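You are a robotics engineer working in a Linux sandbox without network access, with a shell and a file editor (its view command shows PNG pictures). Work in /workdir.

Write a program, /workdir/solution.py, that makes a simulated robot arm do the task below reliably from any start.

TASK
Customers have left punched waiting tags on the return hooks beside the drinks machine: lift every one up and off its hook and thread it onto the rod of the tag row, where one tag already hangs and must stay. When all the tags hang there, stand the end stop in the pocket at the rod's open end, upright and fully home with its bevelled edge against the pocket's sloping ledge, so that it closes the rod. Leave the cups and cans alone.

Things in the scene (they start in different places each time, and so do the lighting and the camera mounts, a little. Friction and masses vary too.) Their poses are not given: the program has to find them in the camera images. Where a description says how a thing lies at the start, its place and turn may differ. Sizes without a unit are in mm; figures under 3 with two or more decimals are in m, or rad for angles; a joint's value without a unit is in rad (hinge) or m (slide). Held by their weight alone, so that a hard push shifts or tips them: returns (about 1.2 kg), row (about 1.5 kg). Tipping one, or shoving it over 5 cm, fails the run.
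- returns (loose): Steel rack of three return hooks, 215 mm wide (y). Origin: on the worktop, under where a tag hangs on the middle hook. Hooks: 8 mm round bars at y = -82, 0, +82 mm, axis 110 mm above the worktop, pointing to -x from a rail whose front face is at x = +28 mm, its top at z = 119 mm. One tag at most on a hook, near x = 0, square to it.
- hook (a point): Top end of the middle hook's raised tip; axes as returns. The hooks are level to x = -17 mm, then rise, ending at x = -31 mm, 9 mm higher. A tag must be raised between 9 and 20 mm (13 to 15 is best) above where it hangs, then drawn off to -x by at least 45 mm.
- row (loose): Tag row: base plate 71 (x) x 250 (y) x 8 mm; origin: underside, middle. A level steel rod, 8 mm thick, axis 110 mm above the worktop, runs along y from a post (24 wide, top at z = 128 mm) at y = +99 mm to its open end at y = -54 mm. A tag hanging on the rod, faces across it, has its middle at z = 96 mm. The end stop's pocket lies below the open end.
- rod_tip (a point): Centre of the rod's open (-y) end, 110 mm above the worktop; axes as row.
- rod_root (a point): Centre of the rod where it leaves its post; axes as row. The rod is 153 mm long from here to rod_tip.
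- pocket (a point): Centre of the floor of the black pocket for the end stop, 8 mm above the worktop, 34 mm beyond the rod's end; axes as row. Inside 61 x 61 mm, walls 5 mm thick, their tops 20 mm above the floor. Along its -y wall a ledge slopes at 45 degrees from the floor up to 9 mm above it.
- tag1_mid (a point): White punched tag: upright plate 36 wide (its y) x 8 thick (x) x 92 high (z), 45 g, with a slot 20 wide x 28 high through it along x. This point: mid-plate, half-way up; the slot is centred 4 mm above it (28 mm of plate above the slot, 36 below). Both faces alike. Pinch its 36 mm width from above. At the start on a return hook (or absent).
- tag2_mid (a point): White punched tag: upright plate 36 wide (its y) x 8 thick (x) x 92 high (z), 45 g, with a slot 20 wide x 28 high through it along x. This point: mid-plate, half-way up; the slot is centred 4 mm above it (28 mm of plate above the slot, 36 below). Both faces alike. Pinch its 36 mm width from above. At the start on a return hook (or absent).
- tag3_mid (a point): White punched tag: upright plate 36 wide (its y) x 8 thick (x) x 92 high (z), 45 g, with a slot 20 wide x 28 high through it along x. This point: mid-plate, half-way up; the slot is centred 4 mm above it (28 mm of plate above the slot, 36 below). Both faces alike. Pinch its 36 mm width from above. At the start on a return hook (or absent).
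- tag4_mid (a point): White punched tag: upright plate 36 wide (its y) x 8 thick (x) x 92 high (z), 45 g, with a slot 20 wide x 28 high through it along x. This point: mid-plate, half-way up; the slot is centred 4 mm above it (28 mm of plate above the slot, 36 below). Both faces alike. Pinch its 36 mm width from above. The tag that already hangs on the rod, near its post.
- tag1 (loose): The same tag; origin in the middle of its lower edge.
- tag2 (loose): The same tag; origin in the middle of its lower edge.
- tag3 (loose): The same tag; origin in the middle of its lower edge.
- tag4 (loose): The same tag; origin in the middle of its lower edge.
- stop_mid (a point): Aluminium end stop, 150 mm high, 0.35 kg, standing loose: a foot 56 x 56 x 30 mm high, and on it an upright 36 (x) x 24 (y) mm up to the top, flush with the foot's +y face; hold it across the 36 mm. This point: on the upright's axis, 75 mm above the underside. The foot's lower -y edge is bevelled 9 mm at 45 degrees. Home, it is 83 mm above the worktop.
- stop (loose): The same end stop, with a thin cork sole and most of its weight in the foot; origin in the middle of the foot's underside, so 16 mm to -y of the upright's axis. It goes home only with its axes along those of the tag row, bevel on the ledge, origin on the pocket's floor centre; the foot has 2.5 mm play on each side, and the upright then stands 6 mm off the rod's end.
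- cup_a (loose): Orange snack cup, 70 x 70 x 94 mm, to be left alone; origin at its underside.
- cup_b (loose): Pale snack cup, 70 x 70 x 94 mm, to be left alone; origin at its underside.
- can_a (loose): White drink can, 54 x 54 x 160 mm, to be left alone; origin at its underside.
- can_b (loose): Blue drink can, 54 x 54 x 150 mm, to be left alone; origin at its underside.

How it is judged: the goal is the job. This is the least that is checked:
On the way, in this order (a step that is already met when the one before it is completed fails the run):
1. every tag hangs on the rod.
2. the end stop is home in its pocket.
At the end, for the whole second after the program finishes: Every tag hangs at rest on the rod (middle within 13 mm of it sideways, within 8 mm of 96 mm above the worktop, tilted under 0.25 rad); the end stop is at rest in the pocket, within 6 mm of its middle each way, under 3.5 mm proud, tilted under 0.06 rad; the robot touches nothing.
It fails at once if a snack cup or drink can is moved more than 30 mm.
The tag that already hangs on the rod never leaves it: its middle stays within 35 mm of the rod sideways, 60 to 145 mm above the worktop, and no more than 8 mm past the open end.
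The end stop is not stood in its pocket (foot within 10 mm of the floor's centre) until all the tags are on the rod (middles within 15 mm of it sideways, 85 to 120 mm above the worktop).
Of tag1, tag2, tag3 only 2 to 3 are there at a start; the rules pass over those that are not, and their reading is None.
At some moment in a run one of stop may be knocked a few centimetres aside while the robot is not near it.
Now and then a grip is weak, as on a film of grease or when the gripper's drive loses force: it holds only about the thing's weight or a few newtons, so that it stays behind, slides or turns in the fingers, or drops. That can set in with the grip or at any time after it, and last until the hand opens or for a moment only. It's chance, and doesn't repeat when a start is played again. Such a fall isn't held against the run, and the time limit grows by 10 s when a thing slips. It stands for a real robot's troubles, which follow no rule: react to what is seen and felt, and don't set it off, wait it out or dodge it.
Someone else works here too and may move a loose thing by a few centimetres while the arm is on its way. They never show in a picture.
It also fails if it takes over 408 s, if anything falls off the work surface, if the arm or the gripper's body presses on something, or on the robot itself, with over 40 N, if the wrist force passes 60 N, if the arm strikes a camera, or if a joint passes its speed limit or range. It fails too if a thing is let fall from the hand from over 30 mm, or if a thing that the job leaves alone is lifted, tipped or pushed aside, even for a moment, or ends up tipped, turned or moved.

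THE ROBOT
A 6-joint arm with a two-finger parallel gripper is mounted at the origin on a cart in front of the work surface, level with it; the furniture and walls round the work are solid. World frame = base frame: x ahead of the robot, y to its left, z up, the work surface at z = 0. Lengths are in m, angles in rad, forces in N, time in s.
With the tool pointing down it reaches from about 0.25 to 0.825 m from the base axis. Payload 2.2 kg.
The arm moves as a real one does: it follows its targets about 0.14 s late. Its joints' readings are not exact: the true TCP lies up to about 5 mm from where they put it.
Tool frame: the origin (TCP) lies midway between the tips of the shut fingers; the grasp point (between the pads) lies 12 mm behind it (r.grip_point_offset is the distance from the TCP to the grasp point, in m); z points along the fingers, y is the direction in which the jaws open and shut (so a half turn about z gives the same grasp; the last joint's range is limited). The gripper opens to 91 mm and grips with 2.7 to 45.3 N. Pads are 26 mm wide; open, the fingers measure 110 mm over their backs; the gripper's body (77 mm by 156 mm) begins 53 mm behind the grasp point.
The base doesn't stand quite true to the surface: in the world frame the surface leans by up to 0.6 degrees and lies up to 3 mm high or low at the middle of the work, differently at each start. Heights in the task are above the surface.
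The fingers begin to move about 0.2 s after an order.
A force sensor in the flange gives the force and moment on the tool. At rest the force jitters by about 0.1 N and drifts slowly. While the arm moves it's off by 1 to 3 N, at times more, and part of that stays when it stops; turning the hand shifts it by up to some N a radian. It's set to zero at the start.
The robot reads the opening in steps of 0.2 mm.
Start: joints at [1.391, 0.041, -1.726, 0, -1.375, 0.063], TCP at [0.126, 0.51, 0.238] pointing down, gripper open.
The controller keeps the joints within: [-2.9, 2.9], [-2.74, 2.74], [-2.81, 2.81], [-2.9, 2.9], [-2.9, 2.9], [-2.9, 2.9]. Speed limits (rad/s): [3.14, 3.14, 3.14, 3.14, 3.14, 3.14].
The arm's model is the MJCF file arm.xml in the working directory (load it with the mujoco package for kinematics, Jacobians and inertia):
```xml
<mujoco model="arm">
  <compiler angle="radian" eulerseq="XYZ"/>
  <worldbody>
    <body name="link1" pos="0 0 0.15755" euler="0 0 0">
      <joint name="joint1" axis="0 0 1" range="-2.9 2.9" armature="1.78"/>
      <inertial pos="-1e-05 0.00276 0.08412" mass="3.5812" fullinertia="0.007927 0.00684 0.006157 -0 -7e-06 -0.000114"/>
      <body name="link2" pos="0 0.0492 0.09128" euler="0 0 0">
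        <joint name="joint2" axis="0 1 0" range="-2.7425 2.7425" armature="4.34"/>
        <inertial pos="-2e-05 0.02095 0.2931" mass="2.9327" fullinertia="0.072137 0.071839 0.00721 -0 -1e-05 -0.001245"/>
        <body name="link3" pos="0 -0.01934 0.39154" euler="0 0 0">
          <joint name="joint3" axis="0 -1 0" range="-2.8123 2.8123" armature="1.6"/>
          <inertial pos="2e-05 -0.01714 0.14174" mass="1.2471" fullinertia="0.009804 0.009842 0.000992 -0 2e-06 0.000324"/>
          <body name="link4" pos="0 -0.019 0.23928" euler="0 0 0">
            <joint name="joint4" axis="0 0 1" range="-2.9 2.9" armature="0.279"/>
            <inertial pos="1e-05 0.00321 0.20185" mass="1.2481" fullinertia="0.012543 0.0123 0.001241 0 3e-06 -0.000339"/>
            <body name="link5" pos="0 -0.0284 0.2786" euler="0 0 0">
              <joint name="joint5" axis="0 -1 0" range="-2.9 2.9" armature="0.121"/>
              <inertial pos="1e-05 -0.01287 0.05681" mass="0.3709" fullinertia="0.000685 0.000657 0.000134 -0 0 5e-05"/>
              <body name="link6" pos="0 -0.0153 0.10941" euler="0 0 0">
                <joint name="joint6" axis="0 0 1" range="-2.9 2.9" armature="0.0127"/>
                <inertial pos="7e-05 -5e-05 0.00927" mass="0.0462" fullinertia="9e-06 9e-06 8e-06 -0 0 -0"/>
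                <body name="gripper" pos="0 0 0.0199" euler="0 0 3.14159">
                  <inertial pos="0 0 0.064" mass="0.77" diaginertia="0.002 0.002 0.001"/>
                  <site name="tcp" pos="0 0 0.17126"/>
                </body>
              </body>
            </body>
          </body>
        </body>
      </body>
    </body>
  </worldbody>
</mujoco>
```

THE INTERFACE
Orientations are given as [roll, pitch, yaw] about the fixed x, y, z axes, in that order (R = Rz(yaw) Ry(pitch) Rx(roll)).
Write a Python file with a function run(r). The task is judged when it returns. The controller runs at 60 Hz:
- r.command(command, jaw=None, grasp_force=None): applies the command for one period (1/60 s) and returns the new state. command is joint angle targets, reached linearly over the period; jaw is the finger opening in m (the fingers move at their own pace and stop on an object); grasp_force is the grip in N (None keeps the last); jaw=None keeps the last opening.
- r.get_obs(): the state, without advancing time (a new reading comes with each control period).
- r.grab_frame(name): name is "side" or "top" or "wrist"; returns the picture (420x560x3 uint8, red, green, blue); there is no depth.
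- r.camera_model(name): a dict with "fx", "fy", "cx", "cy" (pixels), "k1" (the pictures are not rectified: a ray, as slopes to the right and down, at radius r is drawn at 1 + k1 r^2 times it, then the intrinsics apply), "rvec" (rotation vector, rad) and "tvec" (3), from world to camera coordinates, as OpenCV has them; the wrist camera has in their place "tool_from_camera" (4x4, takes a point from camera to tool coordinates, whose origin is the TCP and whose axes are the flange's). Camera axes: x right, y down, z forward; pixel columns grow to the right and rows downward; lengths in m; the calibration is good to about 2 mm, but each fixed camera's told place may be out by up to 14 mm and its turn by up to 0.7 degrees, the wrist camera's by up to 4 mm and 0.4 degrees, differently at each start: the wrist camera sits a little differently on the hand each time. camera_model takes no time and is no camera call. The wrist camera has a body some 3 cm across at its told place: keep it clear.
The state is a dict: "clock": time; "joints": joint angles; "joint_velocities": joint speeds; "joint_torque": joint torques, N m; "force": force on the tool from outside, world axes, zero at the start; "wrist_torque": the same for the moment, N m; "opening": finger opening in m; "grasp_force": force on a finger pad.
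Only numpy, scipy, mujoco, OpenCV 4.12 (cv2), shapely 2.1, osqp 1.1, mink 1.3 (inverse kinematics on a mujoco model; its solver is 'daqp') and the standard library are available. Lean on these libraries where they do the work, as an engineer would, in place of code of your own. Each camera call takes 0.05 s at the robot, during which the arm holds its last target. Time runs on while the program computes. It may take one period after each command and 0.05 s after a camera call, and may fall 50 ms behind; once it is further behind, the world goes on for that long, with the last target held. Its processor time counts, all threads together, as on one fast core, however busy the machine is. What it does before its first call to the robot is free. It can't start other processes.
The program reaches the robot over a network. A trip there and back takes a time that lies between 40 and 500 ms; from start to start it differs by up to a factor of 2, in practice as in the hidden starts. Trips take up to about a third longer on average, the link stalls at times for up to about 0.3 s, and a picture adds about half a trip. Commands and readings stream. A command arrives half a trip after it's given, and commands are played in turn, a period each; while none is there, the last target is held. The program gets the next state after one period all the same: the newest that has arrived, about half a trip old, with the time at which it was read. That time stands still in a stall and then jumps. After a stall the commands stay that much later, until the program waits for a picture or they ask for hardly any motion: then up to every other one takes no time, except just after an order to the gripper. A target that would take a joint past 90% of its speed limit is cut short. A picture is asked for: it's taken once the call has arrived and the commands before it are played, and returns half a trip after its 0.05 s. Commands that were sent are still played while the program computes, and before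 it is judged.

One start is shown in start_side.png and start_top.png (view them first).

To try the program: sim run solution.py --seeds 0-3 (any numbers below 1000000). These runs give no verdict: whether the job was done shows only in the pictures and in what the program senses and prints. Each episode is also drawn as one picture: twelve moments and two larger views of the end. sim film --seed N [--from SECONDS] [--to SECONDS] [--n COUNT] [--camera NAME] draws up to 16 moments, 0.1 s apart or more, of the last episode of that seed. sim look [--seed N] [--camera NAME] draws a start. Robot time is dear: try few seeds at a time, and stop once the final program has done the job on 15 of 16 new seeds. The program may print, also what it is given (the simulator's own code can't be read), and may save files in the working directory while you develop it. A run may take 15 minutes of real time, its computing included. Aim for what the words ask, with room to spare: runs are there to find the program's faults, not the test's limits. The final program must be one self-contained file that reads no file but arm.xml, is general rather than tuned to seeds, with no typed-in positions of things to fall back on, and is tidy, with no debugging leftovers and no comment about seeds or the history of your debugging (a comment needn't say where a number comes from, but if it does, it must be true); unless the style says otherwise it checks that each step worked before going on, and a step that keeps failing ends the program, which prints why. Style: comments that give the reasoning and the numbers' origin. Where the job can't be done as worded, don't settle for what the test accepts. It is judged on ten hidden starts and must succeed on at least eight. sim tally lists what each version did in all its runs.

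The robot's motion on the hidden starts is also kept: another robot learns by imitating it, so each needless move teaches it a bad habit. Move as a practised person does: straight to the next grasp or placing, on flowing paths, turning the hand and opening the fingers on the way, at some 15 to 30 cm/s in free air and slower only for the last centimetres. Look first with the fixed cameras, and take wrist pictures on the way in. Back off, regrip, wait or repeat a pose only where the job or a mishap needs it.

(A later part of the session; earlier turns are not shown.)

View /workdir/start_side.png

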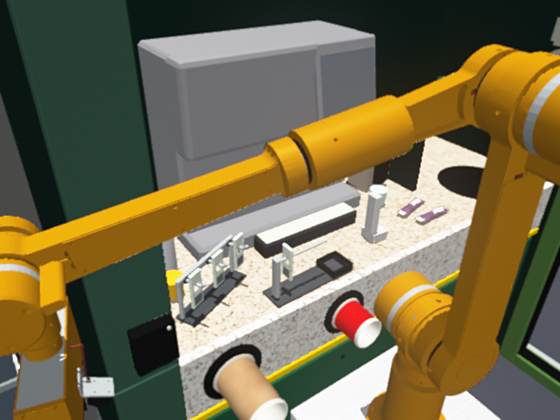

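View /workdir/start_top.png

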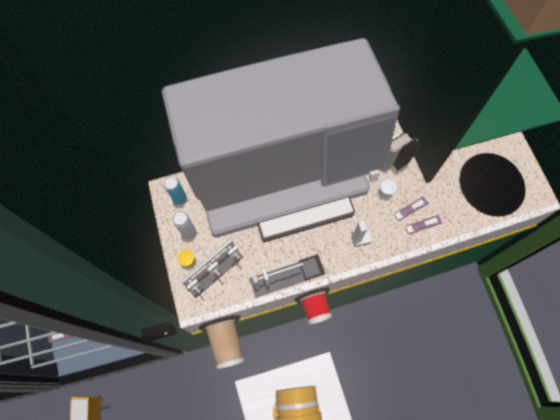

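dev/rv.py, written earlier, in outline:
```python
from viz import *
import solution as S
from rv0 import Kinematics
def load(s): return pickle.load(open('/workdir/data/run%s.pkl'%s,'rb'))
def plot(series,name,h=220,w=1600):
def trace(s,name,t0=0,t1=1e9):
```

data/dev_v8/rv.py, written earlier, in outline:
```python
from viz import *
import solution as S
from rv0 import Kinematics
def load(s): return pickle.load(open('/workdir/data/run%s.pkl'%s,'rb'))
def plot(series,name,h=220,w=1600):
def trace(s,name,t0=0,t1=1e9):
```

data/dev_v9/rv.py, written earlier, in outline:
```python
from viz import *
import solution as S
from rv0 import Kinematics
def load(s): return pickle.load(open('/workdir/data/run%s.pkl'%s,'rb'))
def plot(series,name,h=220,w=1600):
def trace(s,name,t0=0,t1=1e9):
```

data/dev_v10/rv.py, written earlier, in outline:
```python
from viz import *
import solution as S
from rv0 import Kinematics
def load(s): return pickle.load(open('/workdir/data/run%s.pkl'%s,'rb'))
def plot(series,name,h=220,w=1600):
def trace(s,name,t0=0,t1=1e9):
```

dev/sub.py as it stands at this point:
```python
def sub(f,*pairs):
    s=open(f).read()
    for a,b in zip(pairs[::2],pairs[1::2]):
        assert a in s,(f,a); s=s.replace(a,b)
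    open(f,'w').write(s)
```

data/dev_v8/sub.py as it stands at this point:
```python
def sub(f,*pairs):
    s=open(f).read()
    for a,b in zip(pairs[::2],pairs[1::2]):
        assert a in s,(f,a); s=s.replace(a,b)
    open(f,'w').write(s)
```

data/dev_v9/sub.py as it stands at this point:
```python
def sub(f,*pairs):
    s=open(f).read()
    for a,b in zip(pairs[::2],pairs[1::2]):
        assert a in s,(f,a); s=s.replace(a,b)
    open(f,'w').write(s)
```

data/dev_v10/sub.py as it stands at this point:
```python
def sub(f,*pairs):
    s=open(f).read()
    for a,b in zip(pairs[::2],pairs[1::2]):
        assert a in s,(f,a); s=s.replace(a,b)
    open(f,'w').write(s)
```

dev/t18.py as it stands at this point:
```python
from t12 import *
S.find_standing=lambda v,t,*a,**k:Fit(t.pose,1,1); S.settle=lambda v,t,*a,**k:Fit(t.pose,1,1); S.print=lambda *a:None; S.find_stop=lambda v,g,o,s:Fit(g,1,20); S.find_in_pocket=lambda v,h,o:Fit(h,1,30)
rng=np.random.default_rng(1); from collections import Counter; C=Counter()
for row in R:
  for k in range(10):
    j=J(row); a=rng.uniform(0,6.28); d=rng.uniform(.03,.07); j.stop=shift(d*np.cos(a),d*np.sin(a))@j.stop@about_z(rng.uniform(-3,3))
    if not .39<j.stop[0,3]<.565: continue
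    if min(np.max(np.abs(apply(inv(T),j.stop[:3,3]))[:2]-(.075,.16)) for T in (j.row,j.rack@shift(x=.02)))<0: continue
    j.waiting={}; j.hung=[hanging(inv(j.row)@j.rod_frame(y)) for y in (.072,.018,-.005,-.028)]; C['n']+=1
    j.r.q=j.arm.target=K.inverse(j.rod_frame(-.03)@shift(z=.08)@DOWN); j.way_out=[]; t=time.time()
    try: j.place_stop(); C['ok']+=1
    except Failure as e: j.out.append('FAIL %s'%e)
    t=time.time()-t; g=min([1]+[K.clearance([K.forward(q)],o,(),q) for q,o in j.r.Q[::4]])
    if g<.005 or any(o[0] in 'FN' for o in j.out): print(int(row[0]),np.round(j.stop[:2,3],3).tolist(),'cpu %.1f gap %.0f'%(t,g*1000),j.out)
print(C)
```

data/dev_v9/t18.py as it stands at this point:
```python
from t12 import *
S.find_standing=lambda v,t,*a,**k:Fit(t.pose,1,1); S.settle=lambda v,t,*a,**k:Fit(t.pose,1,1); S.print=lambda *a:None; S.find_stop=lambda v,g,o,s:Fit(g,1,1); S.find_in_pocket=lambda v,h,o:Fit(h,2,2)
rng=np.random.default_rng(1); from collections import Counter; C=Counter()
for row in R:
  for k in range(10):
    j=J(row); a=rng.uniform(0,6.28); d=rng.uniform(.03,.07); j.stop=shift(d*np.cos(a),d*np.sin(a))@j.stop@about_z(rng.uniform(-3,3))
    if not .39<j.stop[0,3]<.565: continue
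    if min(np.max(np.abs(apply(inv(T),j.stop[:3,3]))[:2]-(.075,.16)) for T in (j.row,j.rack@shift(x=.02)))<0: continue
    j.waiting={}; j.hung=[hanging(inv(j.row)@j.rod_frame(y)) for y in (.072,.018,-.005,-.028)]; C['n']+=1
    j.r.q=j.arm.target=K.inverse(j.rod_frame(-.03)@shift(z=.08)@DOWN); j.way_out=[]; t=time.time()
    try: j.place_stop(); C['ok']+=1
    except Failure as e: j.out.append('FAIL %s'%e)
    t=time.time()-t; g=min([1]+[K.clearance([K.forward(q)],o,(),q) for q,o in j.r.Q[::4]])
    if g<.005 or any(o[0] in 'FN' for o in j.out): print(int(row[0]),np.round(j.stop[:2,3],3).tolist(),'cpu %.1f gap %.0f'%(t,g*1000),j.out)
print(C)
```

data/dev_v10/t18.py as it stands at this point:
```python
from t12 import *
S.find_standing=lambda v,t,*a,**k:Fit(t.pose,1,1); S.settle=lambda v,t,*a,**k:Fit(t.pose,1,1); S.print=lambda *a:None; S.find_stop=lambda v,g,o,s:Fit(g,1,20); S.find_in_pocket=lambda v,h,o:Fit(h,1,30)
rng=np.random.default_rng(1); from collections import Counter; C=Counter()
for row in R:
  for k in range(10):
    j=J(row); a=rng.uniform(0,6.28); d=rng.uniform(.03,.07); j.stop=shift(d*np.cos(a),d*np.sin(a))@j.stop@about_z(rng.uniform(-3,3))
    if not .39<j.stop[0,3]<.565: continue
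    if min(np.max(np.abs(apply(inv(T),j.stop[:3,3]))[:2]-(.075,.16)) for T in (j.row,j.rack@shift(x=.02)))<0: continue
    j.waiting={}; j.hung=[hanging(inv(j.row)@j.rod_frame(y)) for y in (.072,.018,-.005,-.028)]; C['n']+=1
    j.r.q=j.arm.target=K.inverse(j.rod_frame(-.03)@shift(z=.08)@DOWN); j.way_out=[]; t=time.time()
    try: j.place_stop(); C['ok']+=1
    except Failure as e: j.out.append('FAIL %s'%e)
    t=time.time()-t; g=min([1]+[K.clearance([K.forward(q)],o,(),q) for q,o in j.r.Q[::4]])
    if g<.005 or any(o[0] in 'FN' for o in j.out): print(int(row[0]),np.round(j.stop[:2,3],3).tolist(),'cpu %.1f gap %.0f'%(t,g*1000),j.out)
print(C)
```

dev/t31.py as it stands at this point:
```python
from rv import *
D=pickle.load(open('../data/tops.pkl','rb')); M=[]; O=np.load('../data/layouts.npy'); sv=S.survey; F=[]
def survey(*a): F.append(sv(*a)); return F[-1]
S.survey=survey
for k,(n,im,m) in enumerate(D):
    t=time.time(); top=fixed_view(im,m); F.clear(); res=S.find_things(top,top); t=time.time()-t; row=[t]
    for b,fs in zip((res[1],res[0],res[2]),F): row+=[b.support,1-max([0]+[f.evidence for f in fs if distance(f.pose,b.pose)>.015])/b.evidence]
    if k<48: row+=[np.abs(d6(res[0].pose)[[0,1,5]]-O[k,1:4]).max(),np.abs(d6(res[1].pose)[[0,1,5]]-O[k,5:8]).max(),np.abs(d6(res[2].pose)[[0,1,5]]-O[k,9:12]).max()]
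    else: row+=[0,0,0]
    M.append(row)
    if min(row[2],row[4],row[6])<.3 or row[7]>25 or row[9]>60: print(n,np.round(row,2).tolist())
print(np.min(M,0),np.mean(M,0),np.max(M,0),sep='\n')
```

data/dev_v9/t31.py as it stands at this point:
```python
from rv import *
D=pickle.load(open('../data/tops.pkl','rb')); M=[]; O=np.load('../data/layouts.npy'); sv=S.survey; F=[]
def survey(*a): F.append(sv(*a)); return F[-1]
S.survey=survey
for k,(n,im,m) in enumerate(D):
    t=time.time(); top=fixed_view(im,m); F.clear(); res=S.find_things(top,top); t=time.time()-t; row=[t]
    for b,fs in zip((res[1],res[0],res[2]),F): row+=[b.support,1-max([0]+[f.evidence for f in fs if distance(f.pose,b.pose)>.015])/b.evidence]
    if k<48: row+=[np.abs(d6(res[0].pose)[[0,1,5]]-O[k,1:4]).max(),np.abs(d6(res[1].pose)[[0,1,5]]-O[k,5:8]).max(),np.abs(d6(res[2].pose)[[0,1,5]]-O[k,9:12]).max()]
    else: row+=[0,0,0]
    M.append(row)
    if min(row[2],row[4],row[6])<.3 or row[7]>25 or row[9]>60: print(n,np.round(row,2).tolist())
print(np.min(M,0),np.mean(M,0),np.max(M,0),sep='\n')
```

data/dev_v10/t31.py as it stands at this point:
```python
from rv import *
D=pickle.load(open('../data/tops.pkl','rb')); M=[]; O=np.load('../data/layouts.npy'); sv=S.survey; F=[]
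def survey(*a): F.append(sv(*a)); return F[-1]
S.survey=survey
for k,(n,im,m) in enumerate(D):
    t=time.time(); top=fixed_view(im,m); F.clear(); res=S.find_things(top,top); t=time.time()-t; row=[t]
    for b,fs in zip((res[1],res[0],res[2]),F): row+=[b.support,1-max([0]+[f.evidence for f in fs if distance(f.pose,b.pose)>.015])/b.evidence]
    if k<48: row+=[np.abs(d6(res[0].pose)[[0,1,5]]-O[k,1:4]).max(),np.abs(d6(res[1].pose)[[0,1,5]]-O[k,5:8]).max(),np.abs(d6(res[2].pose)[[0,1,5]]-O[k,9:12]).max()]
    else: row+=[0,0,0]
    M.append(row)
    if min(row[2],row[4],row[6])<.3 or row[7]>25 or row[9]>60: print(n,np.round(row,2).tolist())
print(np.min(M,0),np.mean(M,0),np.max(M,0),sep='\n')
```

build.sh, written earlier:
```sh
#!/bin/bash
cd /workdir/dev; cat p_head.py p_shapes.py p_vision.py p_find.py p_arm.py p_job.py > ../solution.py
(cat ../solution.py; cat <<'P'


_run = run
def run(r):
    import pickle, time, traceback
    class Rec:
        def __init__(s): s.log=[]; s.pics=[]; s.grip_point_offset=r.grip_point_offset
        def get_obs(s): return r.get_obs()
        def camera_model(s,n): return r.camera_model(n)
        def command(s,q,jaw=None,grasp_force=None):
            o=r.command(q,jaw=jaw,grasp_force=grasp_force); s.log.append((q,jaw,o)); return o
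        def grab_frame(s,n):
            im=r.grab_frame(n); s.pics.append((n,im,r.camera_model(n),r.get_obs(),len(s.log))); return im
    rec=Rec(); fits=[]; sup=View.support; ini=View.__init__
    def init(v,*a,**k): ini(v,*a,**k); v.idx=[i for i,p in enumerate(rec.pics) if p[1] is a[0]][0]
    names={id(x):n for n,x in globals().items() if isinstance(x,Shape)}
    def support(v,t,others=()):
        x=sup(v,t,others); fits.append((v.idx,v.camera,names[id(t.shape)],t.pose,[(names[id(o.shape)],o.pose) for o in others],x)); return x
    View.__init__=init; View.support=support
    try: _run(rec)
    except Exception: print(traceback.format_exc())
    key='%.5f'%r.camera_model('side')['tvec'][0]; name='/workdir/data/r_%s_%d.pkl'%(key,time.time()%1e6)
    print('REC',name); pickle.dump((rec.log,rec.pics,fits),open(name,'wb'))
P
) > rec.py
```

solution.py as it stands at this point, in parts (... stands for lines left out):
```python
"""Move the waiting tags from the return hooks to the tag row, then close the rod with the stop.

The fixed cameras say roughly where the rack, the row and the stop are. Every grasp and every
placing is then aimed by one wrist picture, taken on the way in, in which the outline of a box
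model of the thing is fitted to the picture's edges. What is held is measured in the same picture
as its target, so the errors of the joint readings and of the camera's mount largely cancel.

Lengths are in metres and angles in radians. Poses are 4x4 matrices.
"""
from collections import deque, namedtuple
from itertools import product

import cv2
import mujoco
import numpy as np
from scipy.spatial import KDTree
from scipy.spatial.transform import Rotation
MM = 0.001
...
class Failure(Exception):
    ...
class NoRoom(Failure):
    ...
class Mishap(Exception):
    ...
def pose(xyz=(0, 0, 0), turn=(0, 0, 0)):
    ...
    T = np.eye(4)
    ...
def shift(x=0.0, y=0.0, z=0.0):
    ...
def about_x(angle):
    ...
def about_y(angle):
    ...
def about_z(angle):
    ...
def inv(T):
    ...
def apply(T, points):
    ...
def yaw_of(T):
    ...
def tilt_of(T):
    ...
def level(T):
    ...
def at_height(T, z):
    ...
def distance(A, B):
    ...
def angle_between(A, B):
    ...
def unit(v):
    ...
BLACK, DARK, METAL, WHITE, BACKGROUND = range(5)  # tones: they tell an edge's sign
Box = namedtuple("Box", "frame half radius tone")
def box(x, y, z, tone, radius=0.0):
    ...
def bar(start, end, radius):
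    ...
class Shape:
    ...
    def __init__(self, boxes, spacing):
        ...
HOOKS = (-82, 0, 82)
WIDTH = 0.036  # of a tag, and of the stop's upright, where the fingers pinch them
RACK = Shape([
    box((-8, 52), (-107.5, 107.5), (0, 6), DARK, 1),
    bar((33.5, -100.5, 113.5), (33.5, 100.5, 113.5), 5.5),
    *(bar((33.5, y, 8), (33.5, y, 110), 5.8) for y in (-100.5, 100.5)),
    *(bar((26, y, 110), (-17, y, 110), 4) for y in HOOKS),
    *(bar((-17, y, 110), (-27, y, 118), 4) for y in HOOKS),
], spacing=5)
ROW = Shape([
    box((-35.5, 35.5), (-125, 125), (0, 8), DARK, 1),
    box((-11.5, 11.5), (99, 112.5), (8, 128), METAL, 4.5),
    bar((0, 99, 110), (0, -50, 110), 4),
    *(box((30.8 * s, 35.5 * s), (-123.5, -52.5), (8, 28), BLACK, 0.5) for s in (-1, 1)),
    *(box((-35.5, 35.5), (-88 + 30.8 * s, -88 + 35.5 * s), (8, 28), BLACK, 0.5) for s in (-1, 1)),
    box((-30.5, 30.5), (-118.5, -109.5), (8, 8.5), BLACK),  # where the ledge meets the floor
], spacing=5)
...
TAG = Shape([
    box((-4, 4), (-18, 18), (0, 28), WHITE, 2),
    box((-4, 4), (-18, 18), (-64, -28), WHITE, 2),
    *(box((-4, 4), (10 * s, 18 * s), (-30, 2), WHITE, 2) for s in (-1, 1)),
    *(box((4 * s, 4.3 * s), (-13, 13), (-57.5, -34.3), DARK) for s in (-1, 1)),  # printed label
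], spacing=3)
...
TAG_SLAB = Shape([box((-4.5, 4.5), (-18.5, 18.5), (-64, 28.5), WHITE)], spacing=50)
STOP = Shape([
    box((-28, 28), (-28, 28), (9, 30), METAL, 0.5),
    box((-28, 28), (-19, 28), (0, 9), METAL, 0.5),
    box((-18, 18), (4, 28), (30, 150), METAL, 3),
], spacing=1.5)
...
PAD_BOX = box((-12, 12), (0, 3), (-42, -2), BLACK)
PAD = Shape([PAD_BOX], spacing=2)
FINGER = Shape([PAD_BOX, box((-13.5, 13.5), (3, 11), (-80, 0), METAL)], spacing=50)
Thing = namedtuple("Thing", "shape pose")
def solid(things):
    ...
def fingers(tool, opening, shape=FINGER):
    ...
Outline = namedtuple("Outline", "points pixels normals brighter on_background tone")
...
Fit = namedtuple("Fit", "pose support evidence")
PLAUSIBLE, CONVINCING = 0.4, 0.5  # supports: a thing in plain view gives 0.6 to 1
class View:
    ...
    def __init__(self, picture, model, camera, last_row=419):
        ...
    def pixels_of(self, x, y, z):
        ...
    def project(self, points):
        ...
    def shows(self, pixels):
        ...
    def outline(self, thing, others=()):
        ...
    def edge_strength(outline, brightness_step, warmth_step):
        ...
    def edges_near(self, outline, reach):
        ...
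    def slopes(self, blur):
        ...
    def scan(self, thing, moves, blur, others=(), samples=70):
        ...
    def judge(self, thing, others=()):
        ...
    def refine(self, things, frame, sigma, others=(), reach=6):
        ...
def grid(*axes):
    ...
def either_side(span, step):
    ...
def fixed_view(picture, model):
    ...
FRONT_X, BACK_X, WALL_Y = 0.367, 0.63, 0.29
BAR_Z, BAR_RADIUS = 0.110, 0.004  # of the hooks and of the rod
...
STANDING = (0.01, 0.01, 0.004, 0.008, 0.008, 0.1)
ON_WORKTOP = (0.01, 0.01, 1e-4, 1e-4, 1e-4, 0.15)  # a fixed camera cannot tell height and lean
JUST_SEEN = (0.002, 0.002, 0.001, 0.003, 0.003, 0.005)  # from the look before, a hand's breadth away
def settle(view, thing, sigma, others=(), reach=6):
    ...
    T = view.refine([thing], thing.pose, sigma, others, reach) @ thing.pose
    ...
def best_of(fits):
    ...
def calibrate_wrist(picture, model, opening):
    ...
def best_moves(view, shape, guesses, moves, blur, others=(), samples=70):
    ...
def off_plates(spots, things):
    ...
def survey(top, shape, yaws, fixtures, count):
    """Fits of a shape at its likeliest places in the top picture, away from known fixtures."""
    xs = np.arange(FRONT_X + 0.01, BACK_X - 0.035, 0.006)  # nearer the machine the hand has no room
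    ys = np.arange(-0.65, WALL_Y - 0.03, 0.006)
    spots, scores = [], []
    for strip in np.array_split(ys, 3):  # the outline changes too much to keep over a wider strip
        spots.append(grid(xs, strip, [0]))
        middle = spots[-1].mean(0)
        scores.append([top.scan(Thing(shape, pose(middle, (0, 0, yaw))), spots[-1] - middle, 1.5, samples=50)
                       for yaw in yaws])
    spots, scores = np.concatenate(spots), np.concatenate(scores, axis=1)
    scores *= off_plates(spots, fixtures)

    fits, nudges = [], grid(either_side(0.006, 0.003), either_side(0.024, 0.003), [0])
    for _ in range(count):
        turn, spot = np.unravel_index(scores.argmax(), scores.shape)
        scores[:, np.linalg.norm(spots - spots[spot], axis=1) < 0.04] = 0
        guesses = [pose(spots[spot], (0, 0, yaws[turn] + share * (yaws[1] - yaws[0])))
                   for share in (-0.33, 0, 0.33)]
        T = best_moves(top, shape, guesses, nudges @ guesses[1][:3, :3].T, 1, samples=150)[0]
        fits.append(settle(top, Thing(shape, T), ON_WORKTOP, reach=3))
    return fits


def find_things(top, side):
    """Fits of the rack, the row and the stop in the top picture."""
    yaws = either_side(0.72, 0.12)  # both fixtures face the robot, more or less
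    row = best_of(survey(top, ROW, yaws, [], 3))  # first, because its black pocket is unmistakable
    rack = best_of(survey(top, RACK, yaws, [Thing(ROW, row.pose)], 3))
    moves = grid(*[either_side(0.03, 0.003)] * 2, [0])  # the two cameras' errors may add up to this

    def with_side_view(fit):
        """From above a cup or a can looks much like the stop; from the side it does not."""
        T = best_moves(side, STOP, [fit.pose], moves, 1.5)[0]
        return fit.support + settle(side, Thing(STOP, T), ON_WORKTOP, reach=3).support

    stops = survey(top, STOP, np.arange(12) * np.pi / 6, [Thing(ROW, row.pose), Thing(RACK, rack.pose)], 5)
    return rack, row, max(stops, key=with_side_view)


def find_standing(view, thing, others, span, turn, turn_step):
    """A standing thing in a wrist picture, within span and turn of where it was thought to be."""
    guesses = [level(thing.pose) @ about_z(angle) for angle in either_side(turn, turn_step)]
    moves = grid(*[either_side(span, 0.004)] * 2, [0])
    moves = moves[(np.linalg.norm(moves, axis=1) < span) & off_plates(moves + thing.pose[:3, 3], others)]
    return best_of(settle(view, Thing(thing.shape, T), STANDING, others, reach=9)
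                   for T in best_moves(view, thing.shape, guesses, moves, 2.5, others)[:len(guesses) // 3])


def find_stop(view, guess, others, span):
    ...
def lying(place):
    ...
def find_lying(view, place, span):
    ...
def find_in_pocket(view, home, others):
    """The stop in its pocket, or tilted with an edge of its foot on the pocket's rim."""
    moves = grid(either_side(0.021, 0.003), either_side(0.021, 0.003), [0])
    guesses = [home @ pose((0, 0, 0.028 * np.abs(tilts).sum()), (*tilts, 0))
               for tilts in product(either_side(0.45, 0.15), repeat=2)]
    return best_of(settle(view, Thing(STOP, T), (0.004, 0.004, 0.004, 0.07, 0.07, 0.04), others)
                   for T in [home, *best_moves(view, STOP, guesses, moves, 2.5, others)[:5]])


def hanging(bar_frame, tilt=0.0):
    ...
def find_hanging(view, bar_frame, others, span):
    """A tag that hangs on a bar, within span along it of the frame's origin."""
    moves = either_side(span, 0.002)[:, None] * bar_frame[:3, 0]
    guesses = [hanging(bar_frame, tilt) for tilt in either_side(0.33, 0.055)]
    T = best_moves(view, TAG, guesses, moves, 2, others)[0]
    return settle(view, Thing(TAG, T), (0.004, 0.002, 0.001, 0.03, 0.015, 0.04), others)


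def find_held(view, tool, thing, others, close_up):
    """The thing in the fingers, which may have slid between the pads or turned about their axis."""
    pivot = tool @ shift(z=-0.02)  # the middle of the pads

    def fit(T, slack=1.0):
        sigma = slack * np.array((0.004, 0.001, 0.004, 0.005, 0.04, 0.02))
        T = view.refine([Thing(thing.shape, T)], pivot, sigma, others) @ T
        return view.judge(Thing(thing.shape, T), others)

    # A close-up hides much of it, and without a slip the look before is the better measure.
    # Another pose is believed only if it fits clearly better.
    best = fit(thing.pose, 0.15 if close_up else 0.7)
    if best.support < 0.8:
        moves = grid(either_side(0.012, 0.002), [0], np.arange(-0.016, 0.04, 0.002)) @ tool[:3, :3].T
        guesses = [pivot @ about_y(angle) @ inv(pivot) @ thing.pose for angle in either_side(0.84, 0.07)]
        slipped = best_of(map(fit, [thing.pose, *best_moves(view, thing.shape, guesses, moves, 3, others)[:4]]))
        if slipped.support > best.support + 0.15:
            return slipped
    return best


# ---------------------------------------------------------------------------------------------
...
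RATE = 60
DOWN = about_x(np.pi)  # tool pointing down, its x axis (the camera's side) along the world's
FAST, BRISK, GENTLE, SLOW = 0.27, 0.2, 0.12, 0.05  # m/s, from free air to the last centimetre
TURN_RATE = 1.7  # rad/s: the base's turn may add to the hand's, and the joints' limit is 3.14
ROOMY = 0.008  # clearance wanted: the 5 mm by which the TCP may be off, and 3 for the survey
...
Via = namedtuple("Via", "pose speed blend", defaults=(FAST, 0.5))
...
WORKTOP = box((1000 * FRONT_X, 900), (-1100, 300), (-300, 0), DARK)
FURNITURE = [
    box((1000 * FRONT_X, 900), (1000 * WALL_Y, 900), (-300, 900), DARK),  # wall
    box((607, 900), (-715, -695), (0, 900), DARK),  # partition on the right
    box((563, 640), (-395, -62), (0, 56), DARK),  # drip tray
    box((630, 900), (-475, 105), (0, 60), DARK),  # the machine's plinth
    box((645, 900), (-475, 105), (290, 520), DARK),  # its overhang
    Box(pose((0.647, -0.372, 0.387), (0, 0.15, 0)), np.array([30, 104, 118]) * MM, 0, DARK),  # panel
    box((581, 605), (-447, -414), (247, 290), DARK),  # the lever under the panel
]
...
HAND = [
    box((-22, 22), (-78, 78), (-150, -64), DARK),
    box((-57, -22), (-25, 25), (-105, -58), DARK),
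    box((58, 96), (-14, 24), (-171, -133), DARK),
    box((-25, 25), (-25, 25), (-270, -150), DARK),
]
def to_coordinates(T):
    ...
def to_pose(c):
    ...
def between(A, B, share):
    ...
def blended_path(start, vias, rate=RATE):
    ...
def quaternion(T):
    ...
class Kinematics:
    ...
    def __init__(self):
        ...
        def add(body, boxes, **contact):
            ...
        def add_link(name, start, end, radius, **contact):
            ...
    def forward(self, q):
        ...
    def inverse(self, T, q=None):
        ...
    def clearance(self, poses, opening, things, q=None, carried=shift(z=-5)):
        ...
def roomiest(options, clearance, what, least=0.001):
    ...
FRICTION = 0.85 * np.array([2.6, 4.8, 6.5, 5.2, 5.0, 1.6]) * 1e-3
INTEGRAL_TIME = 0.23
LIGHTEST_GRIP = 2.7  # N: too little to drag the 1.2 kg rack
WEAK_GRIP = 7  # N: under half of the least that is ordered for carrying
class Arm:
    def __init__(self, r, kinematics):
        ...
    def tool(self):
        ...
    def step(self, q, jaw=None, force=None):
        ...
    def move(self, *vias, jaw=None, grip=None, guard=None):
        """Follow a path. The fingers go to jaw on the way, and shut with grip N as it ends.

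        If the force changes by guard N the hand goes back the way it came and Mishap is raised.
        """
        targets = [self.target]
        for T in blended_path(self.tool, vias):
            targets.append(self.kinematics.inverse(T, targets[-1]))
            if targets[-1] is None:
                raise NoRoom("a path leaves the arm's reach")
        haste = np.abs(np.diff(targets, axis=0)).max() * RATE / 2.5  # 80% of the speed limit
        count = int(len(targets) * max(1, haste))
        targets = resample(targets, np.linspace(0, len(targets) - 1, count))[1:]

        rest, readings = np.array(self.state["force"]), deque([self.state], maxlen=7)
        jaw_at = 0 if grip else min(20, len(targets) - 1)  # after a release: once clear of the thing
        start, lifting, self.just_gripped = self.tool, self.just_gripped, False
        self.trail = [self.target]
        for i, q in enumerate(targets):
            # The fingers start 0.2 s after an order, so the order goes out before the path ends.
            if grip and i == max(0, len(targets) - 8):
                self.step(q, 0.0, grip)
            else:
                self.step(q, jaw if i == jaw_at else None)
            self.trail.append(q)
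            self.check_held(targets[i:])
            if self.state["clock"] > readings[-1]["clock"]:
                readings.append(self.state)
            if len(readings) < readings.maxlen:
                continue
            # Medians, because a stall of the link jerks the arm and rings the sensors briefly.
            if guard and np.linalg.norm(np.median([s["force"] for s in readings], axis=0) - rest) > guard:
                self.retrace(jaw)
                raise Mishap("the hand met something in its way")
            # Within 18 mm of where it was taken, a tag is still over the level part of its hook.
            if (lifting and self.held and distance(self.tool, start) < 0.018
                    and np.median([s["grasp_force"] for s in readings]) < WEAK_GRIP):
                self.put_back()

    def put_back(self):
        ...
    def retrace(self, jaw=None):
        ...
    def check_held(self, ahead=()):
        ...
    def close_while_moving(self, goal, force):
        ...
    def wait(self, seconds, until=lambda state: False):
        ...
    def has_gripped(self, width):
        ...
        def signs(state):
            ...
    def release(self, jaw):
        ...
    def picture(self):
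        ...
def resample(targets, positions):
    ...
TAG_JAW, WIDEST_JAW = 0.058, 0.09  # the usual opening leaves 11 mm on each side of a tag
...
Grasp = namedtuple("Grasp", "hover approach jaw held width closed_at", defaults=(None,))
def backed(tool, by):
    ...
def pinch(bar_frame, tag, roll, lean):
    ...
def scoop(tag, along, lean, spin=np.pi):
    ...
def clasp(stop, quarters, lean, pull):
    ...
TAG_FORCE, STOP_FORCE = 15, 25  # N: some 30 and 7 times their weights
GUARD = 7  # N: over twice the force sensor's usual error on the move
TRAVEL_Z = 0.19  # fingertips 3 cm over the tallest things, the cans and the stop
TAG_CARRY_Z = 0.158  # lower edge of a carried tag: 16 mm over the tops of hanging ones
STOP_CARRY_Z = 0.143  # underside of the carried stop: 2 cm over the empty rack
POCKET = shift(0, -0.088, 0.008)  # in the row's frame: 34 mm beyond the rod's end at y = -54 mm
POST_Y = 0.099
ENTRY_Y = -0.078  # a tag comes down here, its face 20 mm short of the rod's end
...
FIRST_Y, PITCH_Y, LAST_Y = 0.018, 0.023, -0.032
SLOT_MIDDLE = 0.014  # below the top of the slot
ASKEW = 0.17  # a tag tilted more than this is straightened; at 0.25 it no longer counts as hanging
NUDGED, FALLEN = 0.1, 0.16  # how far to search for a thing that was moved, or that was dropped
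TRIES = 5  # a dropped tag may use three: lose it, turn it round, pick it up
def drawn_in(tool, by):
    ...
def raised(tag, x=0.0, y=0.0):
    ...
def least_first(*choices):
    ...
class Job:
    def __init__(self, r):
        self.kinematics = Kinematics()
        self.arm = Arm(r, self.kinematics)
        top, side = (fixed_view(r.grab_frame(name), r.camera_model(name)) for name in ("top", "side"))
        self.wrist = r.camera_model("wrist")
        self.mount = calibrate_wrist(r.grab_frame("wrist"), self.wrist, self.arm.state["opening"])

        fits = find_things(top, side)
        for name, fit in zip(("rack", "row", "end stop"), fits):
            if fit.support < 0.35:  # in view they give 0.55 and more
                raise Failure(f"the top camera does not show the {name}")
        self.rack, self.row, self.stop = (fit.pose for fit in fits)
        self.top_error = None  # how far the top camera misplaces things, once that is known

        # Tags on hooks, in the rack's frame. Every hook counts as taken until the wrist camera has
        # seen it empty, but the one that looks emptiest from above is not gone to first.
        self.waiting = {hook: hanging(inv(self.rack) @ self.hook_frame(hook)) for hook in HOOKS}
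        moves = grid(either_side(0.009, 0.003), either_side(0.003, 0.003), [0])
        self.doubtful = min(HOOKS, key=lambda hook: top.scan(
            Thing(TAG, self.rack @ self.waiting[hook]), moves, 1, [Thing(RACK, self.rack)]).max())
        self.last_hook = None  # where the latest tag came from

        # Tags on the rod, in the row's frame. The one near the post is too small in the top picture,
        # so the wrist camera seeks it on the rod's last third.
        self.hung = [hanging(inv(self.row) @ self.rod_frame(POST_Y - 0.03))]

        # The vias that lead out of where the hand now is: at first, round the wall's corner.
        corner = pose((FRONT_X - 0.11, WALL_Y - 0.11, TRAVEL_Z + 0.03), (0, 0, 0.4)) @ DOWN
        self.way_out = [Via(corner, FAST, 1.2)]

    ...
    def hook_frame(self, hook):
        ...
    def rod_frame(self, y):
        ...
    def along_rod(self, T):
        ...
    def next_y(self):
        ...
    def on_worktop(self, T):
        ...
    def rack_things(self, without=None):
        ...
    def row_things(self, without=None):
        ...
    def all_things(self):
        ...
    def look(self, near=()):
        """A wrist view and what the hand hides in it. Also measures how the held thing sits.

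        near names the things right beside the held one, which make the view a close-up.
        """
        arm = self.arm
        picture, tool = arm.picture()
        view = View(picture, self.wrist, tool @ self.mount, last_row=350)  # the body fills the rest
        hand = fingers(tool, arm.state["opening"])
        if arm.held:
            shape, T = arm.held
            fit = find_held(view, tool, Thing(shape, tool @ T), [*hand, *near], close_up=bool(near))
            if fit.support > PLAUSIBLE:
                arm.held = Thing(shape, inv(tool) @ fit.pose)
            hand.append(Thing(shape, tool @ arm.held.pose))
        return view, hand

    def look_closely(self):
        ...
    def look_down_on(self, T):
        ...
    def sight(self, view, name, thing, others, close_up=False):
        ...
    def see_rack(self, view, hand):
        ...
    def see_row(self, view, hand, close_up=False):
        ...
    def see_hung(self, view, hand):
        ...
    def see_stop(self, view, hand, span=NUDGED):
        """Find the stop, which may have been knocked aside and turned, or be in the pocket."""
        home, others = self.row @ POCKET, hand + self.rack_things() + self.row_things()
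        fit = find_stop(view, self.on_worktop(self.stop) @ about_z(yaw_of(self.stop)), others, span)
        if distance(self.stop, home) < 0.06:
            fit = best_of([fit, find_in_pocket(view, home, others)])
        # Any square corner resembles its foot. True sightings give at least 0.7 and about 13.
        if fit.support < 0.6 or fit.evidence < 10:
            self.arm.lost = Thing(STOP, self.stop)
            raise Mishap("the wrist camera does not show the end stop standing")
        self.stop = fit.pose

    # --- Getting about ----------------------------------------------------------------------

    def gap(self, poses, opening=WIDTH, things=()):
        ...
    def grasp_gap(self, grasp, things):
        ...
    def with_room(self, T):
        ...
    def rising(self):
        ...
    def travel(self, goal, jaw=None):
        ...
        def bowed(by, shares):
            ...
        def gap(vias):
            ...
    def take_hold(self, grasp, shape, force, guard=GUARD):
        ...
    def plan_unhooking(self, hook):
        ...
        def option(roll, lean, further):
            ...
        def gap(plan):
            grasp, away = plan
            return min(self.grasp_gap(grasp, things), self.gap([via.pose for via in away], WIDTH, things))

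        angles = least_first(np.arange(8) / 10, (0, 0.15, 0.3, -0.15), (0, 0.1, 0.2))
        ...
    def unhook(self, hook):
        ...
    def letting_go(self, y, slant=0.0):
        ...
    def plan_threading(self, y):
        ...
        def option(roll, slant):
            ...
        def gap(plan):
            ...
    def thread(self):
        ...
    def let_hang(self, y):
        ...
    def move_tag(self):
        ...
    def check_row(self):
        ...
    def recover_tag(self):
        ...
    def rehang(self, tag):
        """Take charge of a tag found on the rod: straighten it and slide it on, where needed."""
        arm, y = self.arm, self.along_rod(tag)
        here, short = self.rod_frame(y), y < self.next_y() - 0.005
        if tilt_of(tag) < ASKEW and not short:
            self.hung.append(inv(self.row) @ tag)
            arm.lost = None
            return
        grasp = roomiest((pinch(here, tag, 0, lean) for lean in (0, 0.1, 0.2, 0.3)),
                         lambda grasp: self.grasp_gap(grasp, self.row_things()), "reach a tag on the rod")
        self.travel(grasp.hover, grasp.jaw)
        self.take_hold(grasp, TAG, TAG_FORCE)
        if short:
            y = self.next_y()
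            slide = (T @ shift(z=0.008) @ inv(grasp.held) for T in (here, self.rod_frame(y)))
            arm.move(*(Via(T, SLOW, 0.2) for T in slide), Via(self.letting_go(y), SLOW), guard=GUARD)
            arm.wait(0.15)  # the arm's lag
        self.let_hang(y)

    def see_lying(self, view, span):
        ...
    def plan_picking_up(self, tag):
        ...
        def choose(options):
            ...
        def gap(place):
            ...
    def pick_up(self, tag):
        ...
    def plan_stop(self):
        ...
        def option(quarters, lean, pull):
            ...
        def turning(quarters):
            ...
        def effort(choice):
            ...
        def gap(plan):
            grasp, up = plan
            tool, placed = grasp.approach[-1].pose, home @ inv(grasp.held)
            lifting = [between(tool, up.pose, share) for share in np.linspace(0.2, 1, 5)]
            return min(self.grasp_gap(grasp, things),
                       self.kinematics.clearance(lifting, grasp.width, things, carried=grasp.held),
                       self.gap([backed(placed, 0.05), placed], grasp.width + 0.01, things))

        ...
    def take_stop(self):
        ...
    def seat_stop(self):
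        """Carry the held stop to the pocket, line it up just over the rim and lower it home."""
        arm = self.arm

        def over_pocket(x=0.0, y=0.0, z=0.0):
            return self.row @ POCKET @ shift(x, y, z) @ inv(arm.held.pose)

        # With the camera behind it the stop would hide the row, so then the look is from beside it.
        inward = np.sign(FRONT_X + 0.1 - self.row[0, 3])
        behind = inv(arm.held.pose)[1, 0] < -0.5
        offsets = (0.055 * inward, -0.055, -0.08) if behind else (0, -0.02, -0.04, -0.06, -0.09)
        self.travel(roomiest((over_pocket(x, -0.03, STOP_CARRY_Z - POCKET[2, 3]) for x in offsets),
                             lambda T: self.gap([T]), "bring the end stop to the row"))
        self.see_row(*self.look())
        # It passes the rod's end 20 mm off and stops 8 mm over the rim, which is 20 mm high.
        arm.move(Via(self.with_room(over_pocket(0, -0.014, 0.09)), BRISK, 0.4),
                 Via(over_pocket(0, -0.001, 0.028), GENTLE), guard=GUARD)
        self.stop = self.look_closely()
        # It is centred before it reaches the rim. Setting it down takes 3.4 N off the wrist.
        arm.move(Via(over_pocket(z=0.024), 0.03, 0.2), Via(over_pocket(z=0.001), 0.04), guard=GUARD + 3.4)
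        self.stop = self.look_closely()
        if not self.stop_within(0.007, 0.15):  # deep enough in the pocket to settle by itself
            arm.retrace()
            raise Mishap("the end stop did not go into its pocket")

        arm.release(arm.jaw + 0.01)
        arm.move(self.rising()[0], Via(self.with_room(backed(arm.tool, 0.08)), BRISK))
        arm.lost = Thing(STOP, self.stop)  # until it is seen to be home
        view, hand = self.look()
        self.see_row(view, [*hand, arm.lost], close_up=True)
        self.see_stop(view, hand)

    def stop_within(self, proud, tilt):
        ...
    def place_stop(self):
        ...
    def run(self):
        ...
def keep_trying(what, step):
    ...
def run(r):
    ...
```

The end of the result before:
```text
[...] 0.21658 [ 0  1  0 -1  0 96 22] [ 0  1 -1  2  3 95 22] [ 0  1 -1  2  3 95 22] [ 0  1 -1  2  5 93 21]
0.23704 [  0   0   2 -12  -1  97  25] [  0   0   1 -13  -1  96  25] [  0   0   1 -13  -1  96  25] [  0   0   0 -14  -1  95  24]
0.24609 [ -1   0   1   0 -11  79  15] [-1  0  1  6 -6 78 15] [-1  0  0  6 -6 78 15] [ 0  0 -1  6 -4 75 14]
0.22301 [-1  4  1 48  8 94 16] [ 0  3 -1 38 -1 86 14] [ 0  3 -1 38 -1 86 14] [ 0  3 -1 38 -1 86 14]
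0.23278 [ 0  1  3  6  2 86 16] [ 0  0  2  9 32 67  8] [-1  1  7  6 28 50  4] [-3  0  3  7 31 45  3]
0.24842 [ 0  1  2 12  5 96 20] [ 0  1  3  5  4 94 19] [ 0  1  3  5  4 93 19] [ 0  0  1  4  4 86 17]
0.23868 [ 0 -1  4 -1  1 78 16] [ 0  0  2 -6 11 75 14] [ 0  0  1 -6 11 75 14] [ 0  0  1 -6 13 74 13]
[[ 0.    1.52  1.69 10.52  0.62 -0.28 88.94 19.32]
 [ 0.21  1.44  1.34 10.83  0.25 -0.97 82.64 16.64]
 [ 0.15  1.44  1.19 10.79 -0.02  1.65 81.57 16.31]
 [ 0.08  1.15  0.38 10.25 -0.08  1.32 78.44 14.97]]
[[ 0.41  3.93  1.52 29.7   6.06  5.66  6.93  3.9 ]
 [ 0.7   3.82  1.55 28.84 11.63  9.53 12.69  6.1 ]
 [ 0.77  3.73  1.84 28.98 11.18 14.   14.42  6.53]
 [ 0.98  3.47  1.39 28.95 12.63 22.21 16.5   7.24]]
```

```bash
cd /workdir/dev && cat > t44.py <<'E'
from rv import *
import glob,os,sys
def things(l): return [Thing(getattr(S,a),b) for a,b in l]
for f in sorted(glob.glob('../data/r_*.pkl'),key=os.path.getmtime):
    log,pics,fits=pickle.load(open(f,'rb'))
    allx=sorted({x[0] for x in fits if x[2]=='STOP'})
    idx=[i for i in allx if pics[i][0]=='wrist' and pics[i][3]['grasp_force']>5]
    if not idx: continue
    for j in [i for i in allx if i>idx[-1]]:
        p=pics[j]; x=[y for y in fits if y[0]==j and y[2]=='STOP'][-1]; v=View(p[1],p[2],x[1],350)
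        row=max([y for y in fits if y[2]=='ROW' and y[0]==max(z[0] for z in fits if z[2]=='ROW' and z[0]<=j)],key=lambda y:y[5][0])[3]
        o=things(x[4]); home=row@POCKET; out=[]
        sig=(0.003,0.003,0.002,0.02,0.02,0.04)
        ft=settle(v,Thing(STOP,home),sig,o); w=find_in_pocket(v,home,o)
        for D in (pose((0,0,-.005),(.16,0,0)),pose((0,0,-.005),(-.16,0,0)),pose((0,0,-.005),(0,.16,0)),pose((0,0,-.01),(.35,0,0)),pose((0,0,-.01),(-.35,0,0)),shift(0,0,-.008),shift(0,0.006,-.02)):
            g=settle(v,Thing(STOP,home@D),sig,o); e=inv(home@D)@g.pose; out.append('%.2f%s'%(g.support,'*' if e[2,3]<.0035 and tilt_of(e)<.06 else ' '))
        print(f[10:17],len(idx),np.round(d6(inv(home)@ft.pose),1),'%.2f %.0f'%ft[1:],'| wide',np.round(d6(inv(home)@w.pose)[2:5]),'%.2f %.0f'%w[1:],*out)
E
python t44.py
```

```text
0.22391 3 [-0.2  0.2  0.2 -9.4  1.  -8.2] 0.94 23 | wide [ 0. -9.  1.] 0.94 23 0.67* 0.64  0.58* 0.45* 0.51* 0.90  0.42 
0.21676 3 [-0.2 -0.9  1.2 -7.6  2.1  2.6] 0.94 20 | wide [ 2. -7.  2.] 0.95 20 0.53* 0.64* 0.61* 0.38* 0.52  0.93  0.32 
0.23109 3 [ 0.4  0.5  0.3  0.9 -0.3  0.5] 0.92 15 | wide [ 0.  1. -0.] 0.91 15 0.50  0.62* 0.36* 0.30* 0.39  0.87  0.51*
0.24421 3 [ 0.3 -0.9  0.2 -1.7  2.2 -0.2] 0.95 23 | wide [ 0. -2.  2.] 0.95 23 0.66* 0.62* 0.57* 0.54  0.53  0.91  0.41 
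0.22936 3 [-0.4  0.5 -1.8  5.7 11.5 19.2] 0.81 19 | wide [-2.  6. 11.] 0.80 19 0.31* 0.22* 0.72* 0.21* 0.10* 0.80  0.59*
0.22573 3 [-0.4  0.9 -0.4 -4.   4.5 -5.1] 0.92 24 | wide [-1. -4.  5.] 0.92 24 0.65* 0.62  0.64* 0.56* 0.45* 0.89  0.65 
0.21658 3 [-0.1  1.5 -0.3 -3.8  3.8 -1.1] 0.90 21 | wide [-0. -4.  4.] 0.90 21 0.69* 0.61  0.54* 0.50* 0.49  0.88  0.51 
0.23704 3 [  0.    0.8   0.1 -14.3   1.1  -7.6] 0.87 21 | wide [ -0. -15.   1.] 0.87 21 0.64* 0.68  0.58* 0.54* 0.43* 0.84  0.51 
0.24609 3 [ 0.2 -0.1 -0.9 -1.1  4.  -1. ] 0.91 19 | wide [-1. -2.  3.] 0.91 19 0.40* 0.43* 0.61* 0.26* 0.51* 0.77* 0.45*
0.21319 1 [ -1.6   1.5   0.3  21.2 -23.1 -22.9] 0.41 -0 | wide [  12.   -4. -482.] 0.83 25 0.18* 0.35* 0.43* 0.26* 0.36* 0.52* 0.44*
0.21319 1 [ -2.7   1.9  -1.6  10.4 -21.4   6.8] 0.18 -7 | wide [  12.    2. -466.] 0.88 16 0.22* 0.33* 0.15* 0.15* 0.15* 0.18* 0.18*
0.21319 1 [ 1.5  2.5 -0.4 14.5  5.5  7.5] 0.46 2 | wide [  11.    1. -457.] 0.82 21 0.29* 0.39* 0.30* 0.25* 0.29* 0.50* 0.19*
0.21319 1 [ -1.6  -1.3   0.5 -12.9 -13.9  40.4] 0.14 -7 | wide [  13.    4. -458.] 0.95 17 0.20* 0.31* 0.10* 0.09* 0.14* 0.11* 0.20*
0.21319 1 [ -0.4  -1.7  -0.1 -13.8  16.5  -0.8] 0.53 3 | wide [  10.    1. -443.] 0.82 20 0.29* 0.40* 0.28* 0.27* 0.30* 0.48* 0.24*
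0.21319 1 [ -0.6  -1.    1.   -9.9 -10.3  54.6] 0.14 -7 | wide [  13.    2. -443.] 0.94 17 0.19* 0.33* 0.11* 0.12* 0.14* 0.13* 0.17*
0.21319 1 [ -1.   -2.1  -0.6 -16.4  19.3 -10.6] 0.56 4 | wide [  10.   -0. -429.] 0.83 21 0.33* 0.41* 0.26* 0.30* 0.32* 0.55* 0.24*
0.21319 1 [ 3.6 -0.7  0.7 -4.2  0.8 32.5] 0.18 -6 | wide [  12.    2. -432.] 0.94 17 0.19* 0.30* 0.11* 0.08* 0.11* 0.14* 0.20*
0.21319 1 [  4.4  -0.1  -1.1  17.7 -44.6 -31.1] 0.41 -1 | wide [ 14. 266. 161.] 0.64 9 0.33* 0.34* 0.40* 0.29* 0.28* 0.43* 0.33*
0.22301 3 [ 0.7 -0.9  0.8  4.5  1.7  4. ] 0.74 13 | wide [  11. -135.    0.] 0.89 14 0.54* 0.43* 0.36* 0.33* 0.32  0.67* 0.41*
0.22301 3 [ 0.8 -0.7  1.2  1.1 -4.4 -4.4] 0.75 11 | wide [ 3. -1. -2.] 0.77 11 0.57* 0.59* 0.33* 0.43* 0.39* 0.68* 0.51*
0.23278 3 [ 0.2  0.9  1.  -1.1 -0.7 -5.5] 0.91 15 | wide [ 1. -2. -1.] 0.91 15 0.44  0.52* 0.35* 0.28* 0.44  0.84  0.47*
0.24842 3 [ 0.2  0.7  0.2  1.3 -0.2  0.9] 0.93 16 | wide [ 0.  3. -0.] 0.93 16 0.50  0.61* 0.45* 0.32  0.42  0.86  0.43*
0.23868 3 [  0.   -0.8   1.1 -22.2   3.8   1.3] 0.87 15 | wide [  1. -23.   4.] 0.87 15 0.64* 0.64* 0.61* 0.36* 0.51* 0.81  0.52
```

```bash
cd /workdir/dev && cat > e1.py <<'E'
from sub import sub
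sub('p_job.py',
'''        fit = find_stop(view, self.on_worktop(self.stop) @ about_z(yaw_of(self.stop)), others, span)
        if distance(self.stop, home) < 0.06:
            fit = best_of([fit, find_in_pocket(view, home, others)])
''',
'''        fits = []
        if distance(self.stop, home) < 0.06:
            fit = settle(view, Thing(STOP, home), (0.003, 0.003, 0.002, 0.02, 0.02, 0.04), others)
            self.log("seated", round(fit.support, 2))  # DEV
            if fit.support > 0.7:  # home it gives 0.74 and more; perched on the rim, under 0.6
                self.stop = fit.pose
                return
            fits.append(find_in_pocket(view, home, others))
        guess = self.on_worktop(self.stop) @ about_z(yaw_of(self.stop))
        fit = best_of([*fits, find_stop(view, guess, others, span)])
''',
'''            fit = find_held(view, tool, Thing(shape, tool @ T), [*hand, *near], close_up=bool(near))
''','''            earlier = self.held_support if near else None
            fit = find_held(view, tool, Thing(shape, tool @ T), [*hand, *near], earlier)
            self.held_support = fit.support
''',
'''        self.last_hook = None  # where the latest tag came from
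''','''        self.last_hook = None  # where the latest tag came from
        self.held_support = None  # how well the held thing showed in the latest look
''',
'''            return min(self.grasp_gap(grasp, things), self.gap([via.pose for via in away], WIDTH, things))
''','''            return min(self.grasp_gap(grasp, things),
                       self.gap([via.pose for via in away], WIDTH, things))
''',
'''        grasp = roomiest((pinch(here, tag, 0, lean) for lean in (0, 0.1, 0.2, 0.3)),
                         lambda grasp: self.grasp_gap(grasp, self.row_things()), "reach a tag on the rod")
''','''        grasp = roomiest((pinch(here, tag, 0, lean) for lean in (0, 0.1, 0.2, 0.3)),
                         lambda grasp: self.grasp_gap(grasp, self.row_things()),
                         "reach a tag on the rod")
''',
'''        arm.move(Via(over_pocket(z=0.024), 0.03, 0.2), Via(over_pocket(z=0.001), 0.04), guard=GUARD + 3.4)
''','''        arm.move(Via(over_pocket(z=0.024), 0.03, 0.2), Via(over_pocket(z=0.001), 0.04),
                 guard=GUARD + 3.4)
''',
'''        # so the wrist camera seeks it on the rod's last third.''','''        # so the wrist camera seeks it along the rod, about 30 mm from the post.''')
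sub('p_find.py',
'''def find_held(view, tool, thing, others, close_up):
    """The thing in the fingers, which may have slid between the pads or turned about their axis."""
''','''def find_held(view, tool, thing, others, earlier=None):
    """The thing in the fingers, which may have slid between the pads or turned about their axis.

    For a close-up, earlier is the support that the given pose had in the look just before.
    """
''',
'''    # A close-up hides much of it, and without a slip the look before is the better measure.
    # Another pose is believed only if it fits clearly better.
    best = fit(thing.pose, 0.15 if close_up else 0.7)
    if best.support < 0.8:
        moves = grid(either_side(0.012, 0.002), [0], np.arange(-0.016, 0.04, 0.002)) @ tool[:3, :3].T
        guesses = [pivot @ about_y(angle) @ inv(pivot) @ thing.pose for angle in either_side(0.84, 0.07)]
        slipped = best_of(map(fit, [thing.pose, *best_moves(view, thing.shape, guesses, moves, 3, others)[:4]]))
''','''    # A close-up hides much of it among misleading edges, so the look before is the better measure
    # unless the fit has worsened since. Another pose is believed only if it fits clearly better.
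    best = fit(thing.pose, 0.7 if earlier is None else 0.15)
    if best.support < min(0.8, (earlier or 1) - 0.05):
        moves = grid(either_side(0.012, 0.002), [0], np.arange(-0.016, 0.04, 0.002)) @ tool[:3, :3].T
        guesses = [pivot @ about_y(turn) @ inv(pivot) @ thing.pose for turn in either_side(0.84, 0.07)]
        rough = best_moves(view, thing.shape, guesses, moves, 3, others)[:4]
        slipped = best_of(map(fit, [thing.pose, *rough]))
''',
'''        scores.append([top.scan(Thing(shape, pose(middle, (0, 0, yaw))), spots[-1] - middle, 1.5, samples=50)
                       for yaw in yaws])
''','''        guesses = (Thing(shape, pose(middle, (0, 0, yaw))) for yaw in yaws)
        scores.append([top.scan(guess, spots[-1] - middle, 1.5, samples=50) for guess in guesses])
''',
'''    stops = survey(top, STOP, np.arange(12) * np.pi / 6, [Thing(ROW, row.pose), Thing(RACK, rack.pose)], 5)
''','''    fixtures = [Thing(ROW, row.pose), Thing(RACK, rack.pose)]
    stops = survey(top, STOP, np.arange(12) * np.pi / 6, fixtures, 5)
''',
'''    moves = moves[(np.linalg.norm(moves, axis=1) < span) & off_plates(moves + thing.pose[:3, 3], others)]
    return best_of(settle(view, Thing(thing.shape, T), STANDING, others, reach=9)
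                   for T in best_moves(view, thing.shape, guesses, moves, 2.5, others)[:len(guesses) // 3])
''','''    moves = moves[np.linalg.norm(moves, axis=1) < span]
    moves = moves[off_plates(moves + thing.pose[:3, 3], others)]
    rough = best_moves(view, thing.shape, guesses, moves, 2.5, others)[:len(guesses) // 3]
    return best_of(settle(view, Thing(thing.shape, T), STANDING, others, reach=9) for T in rough)
''',
'''    """The stop in its pocket, or tilted with an edge of its foot on the pocket's rim."""''',
'''    """The stop in its pocket but not home, or tilted with an edge of its foot on the rim."""''')
sub('p_arm.py',
'''            if guard and np.linalg.norm(np.median([s["force"] for s in readings], axis=0) - rest) > guard:
''','''            force = np.median([s["force"] for s in readings], axis=0)
            if guard and np.linalg.norm(force - rest) > guard:
''')
sub('p_head.py',
'''The fixed cameras say roughly where the rack, the row and the stop are. Every grasp and every
placing is then aimed by one wrist picture, taken on the way in, in which the outline of a box
model of the thing is fitted to the picture's edges. What is held is measured in the same picture
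as its target, so the errors of the joint readings and of the camera's mount largely cancel.
''','''The fixed cameras say roughly where the rack, the row and the stop are. Every grasp and every
placing is then aimed by wrist pictures, taken on the way in, in which the outline of a box model
of the thing is fitted to the picture's edges. What is held is measured in the same picture as its
target, so the errors of the joint readings and of the camera's mount largely cancel.
''')
E
python e1.py; cd ..; dev/build.sh; awk 'length>104{print FILENAME": "FNR": "length}' solution.py; awk 'length>100' solution.py | wc -l; python -m pyflakes solution.py 2>&1 | head; grep -n "DEV\|self.log\|seed" solution.py; cd dev; python t18.py | tail -3; python t31.py | tail -3
```

```text
26
146 [0.508, -0.242] cpu 0.3 gap 8 ['stop lean 0.40', 'NARROW']
146 [0.508, -0.242] cpu 0.3 gap 8 ['stop lean 0.40', 'NARROW']
Counter({'n': 415, 'ok': 413})
[0.35 0.62 0.52 0.56 0.4  0.73 0.37 0.   0.   0.  ]
[ 0.35  0.73  0.79  0.7   0.64  0.88  0.79  2.12  0.23 11.01]
[ 0.38  0.78  1.    0.83  1.    0.95  0.97 16.65  1.26 46.68]
```

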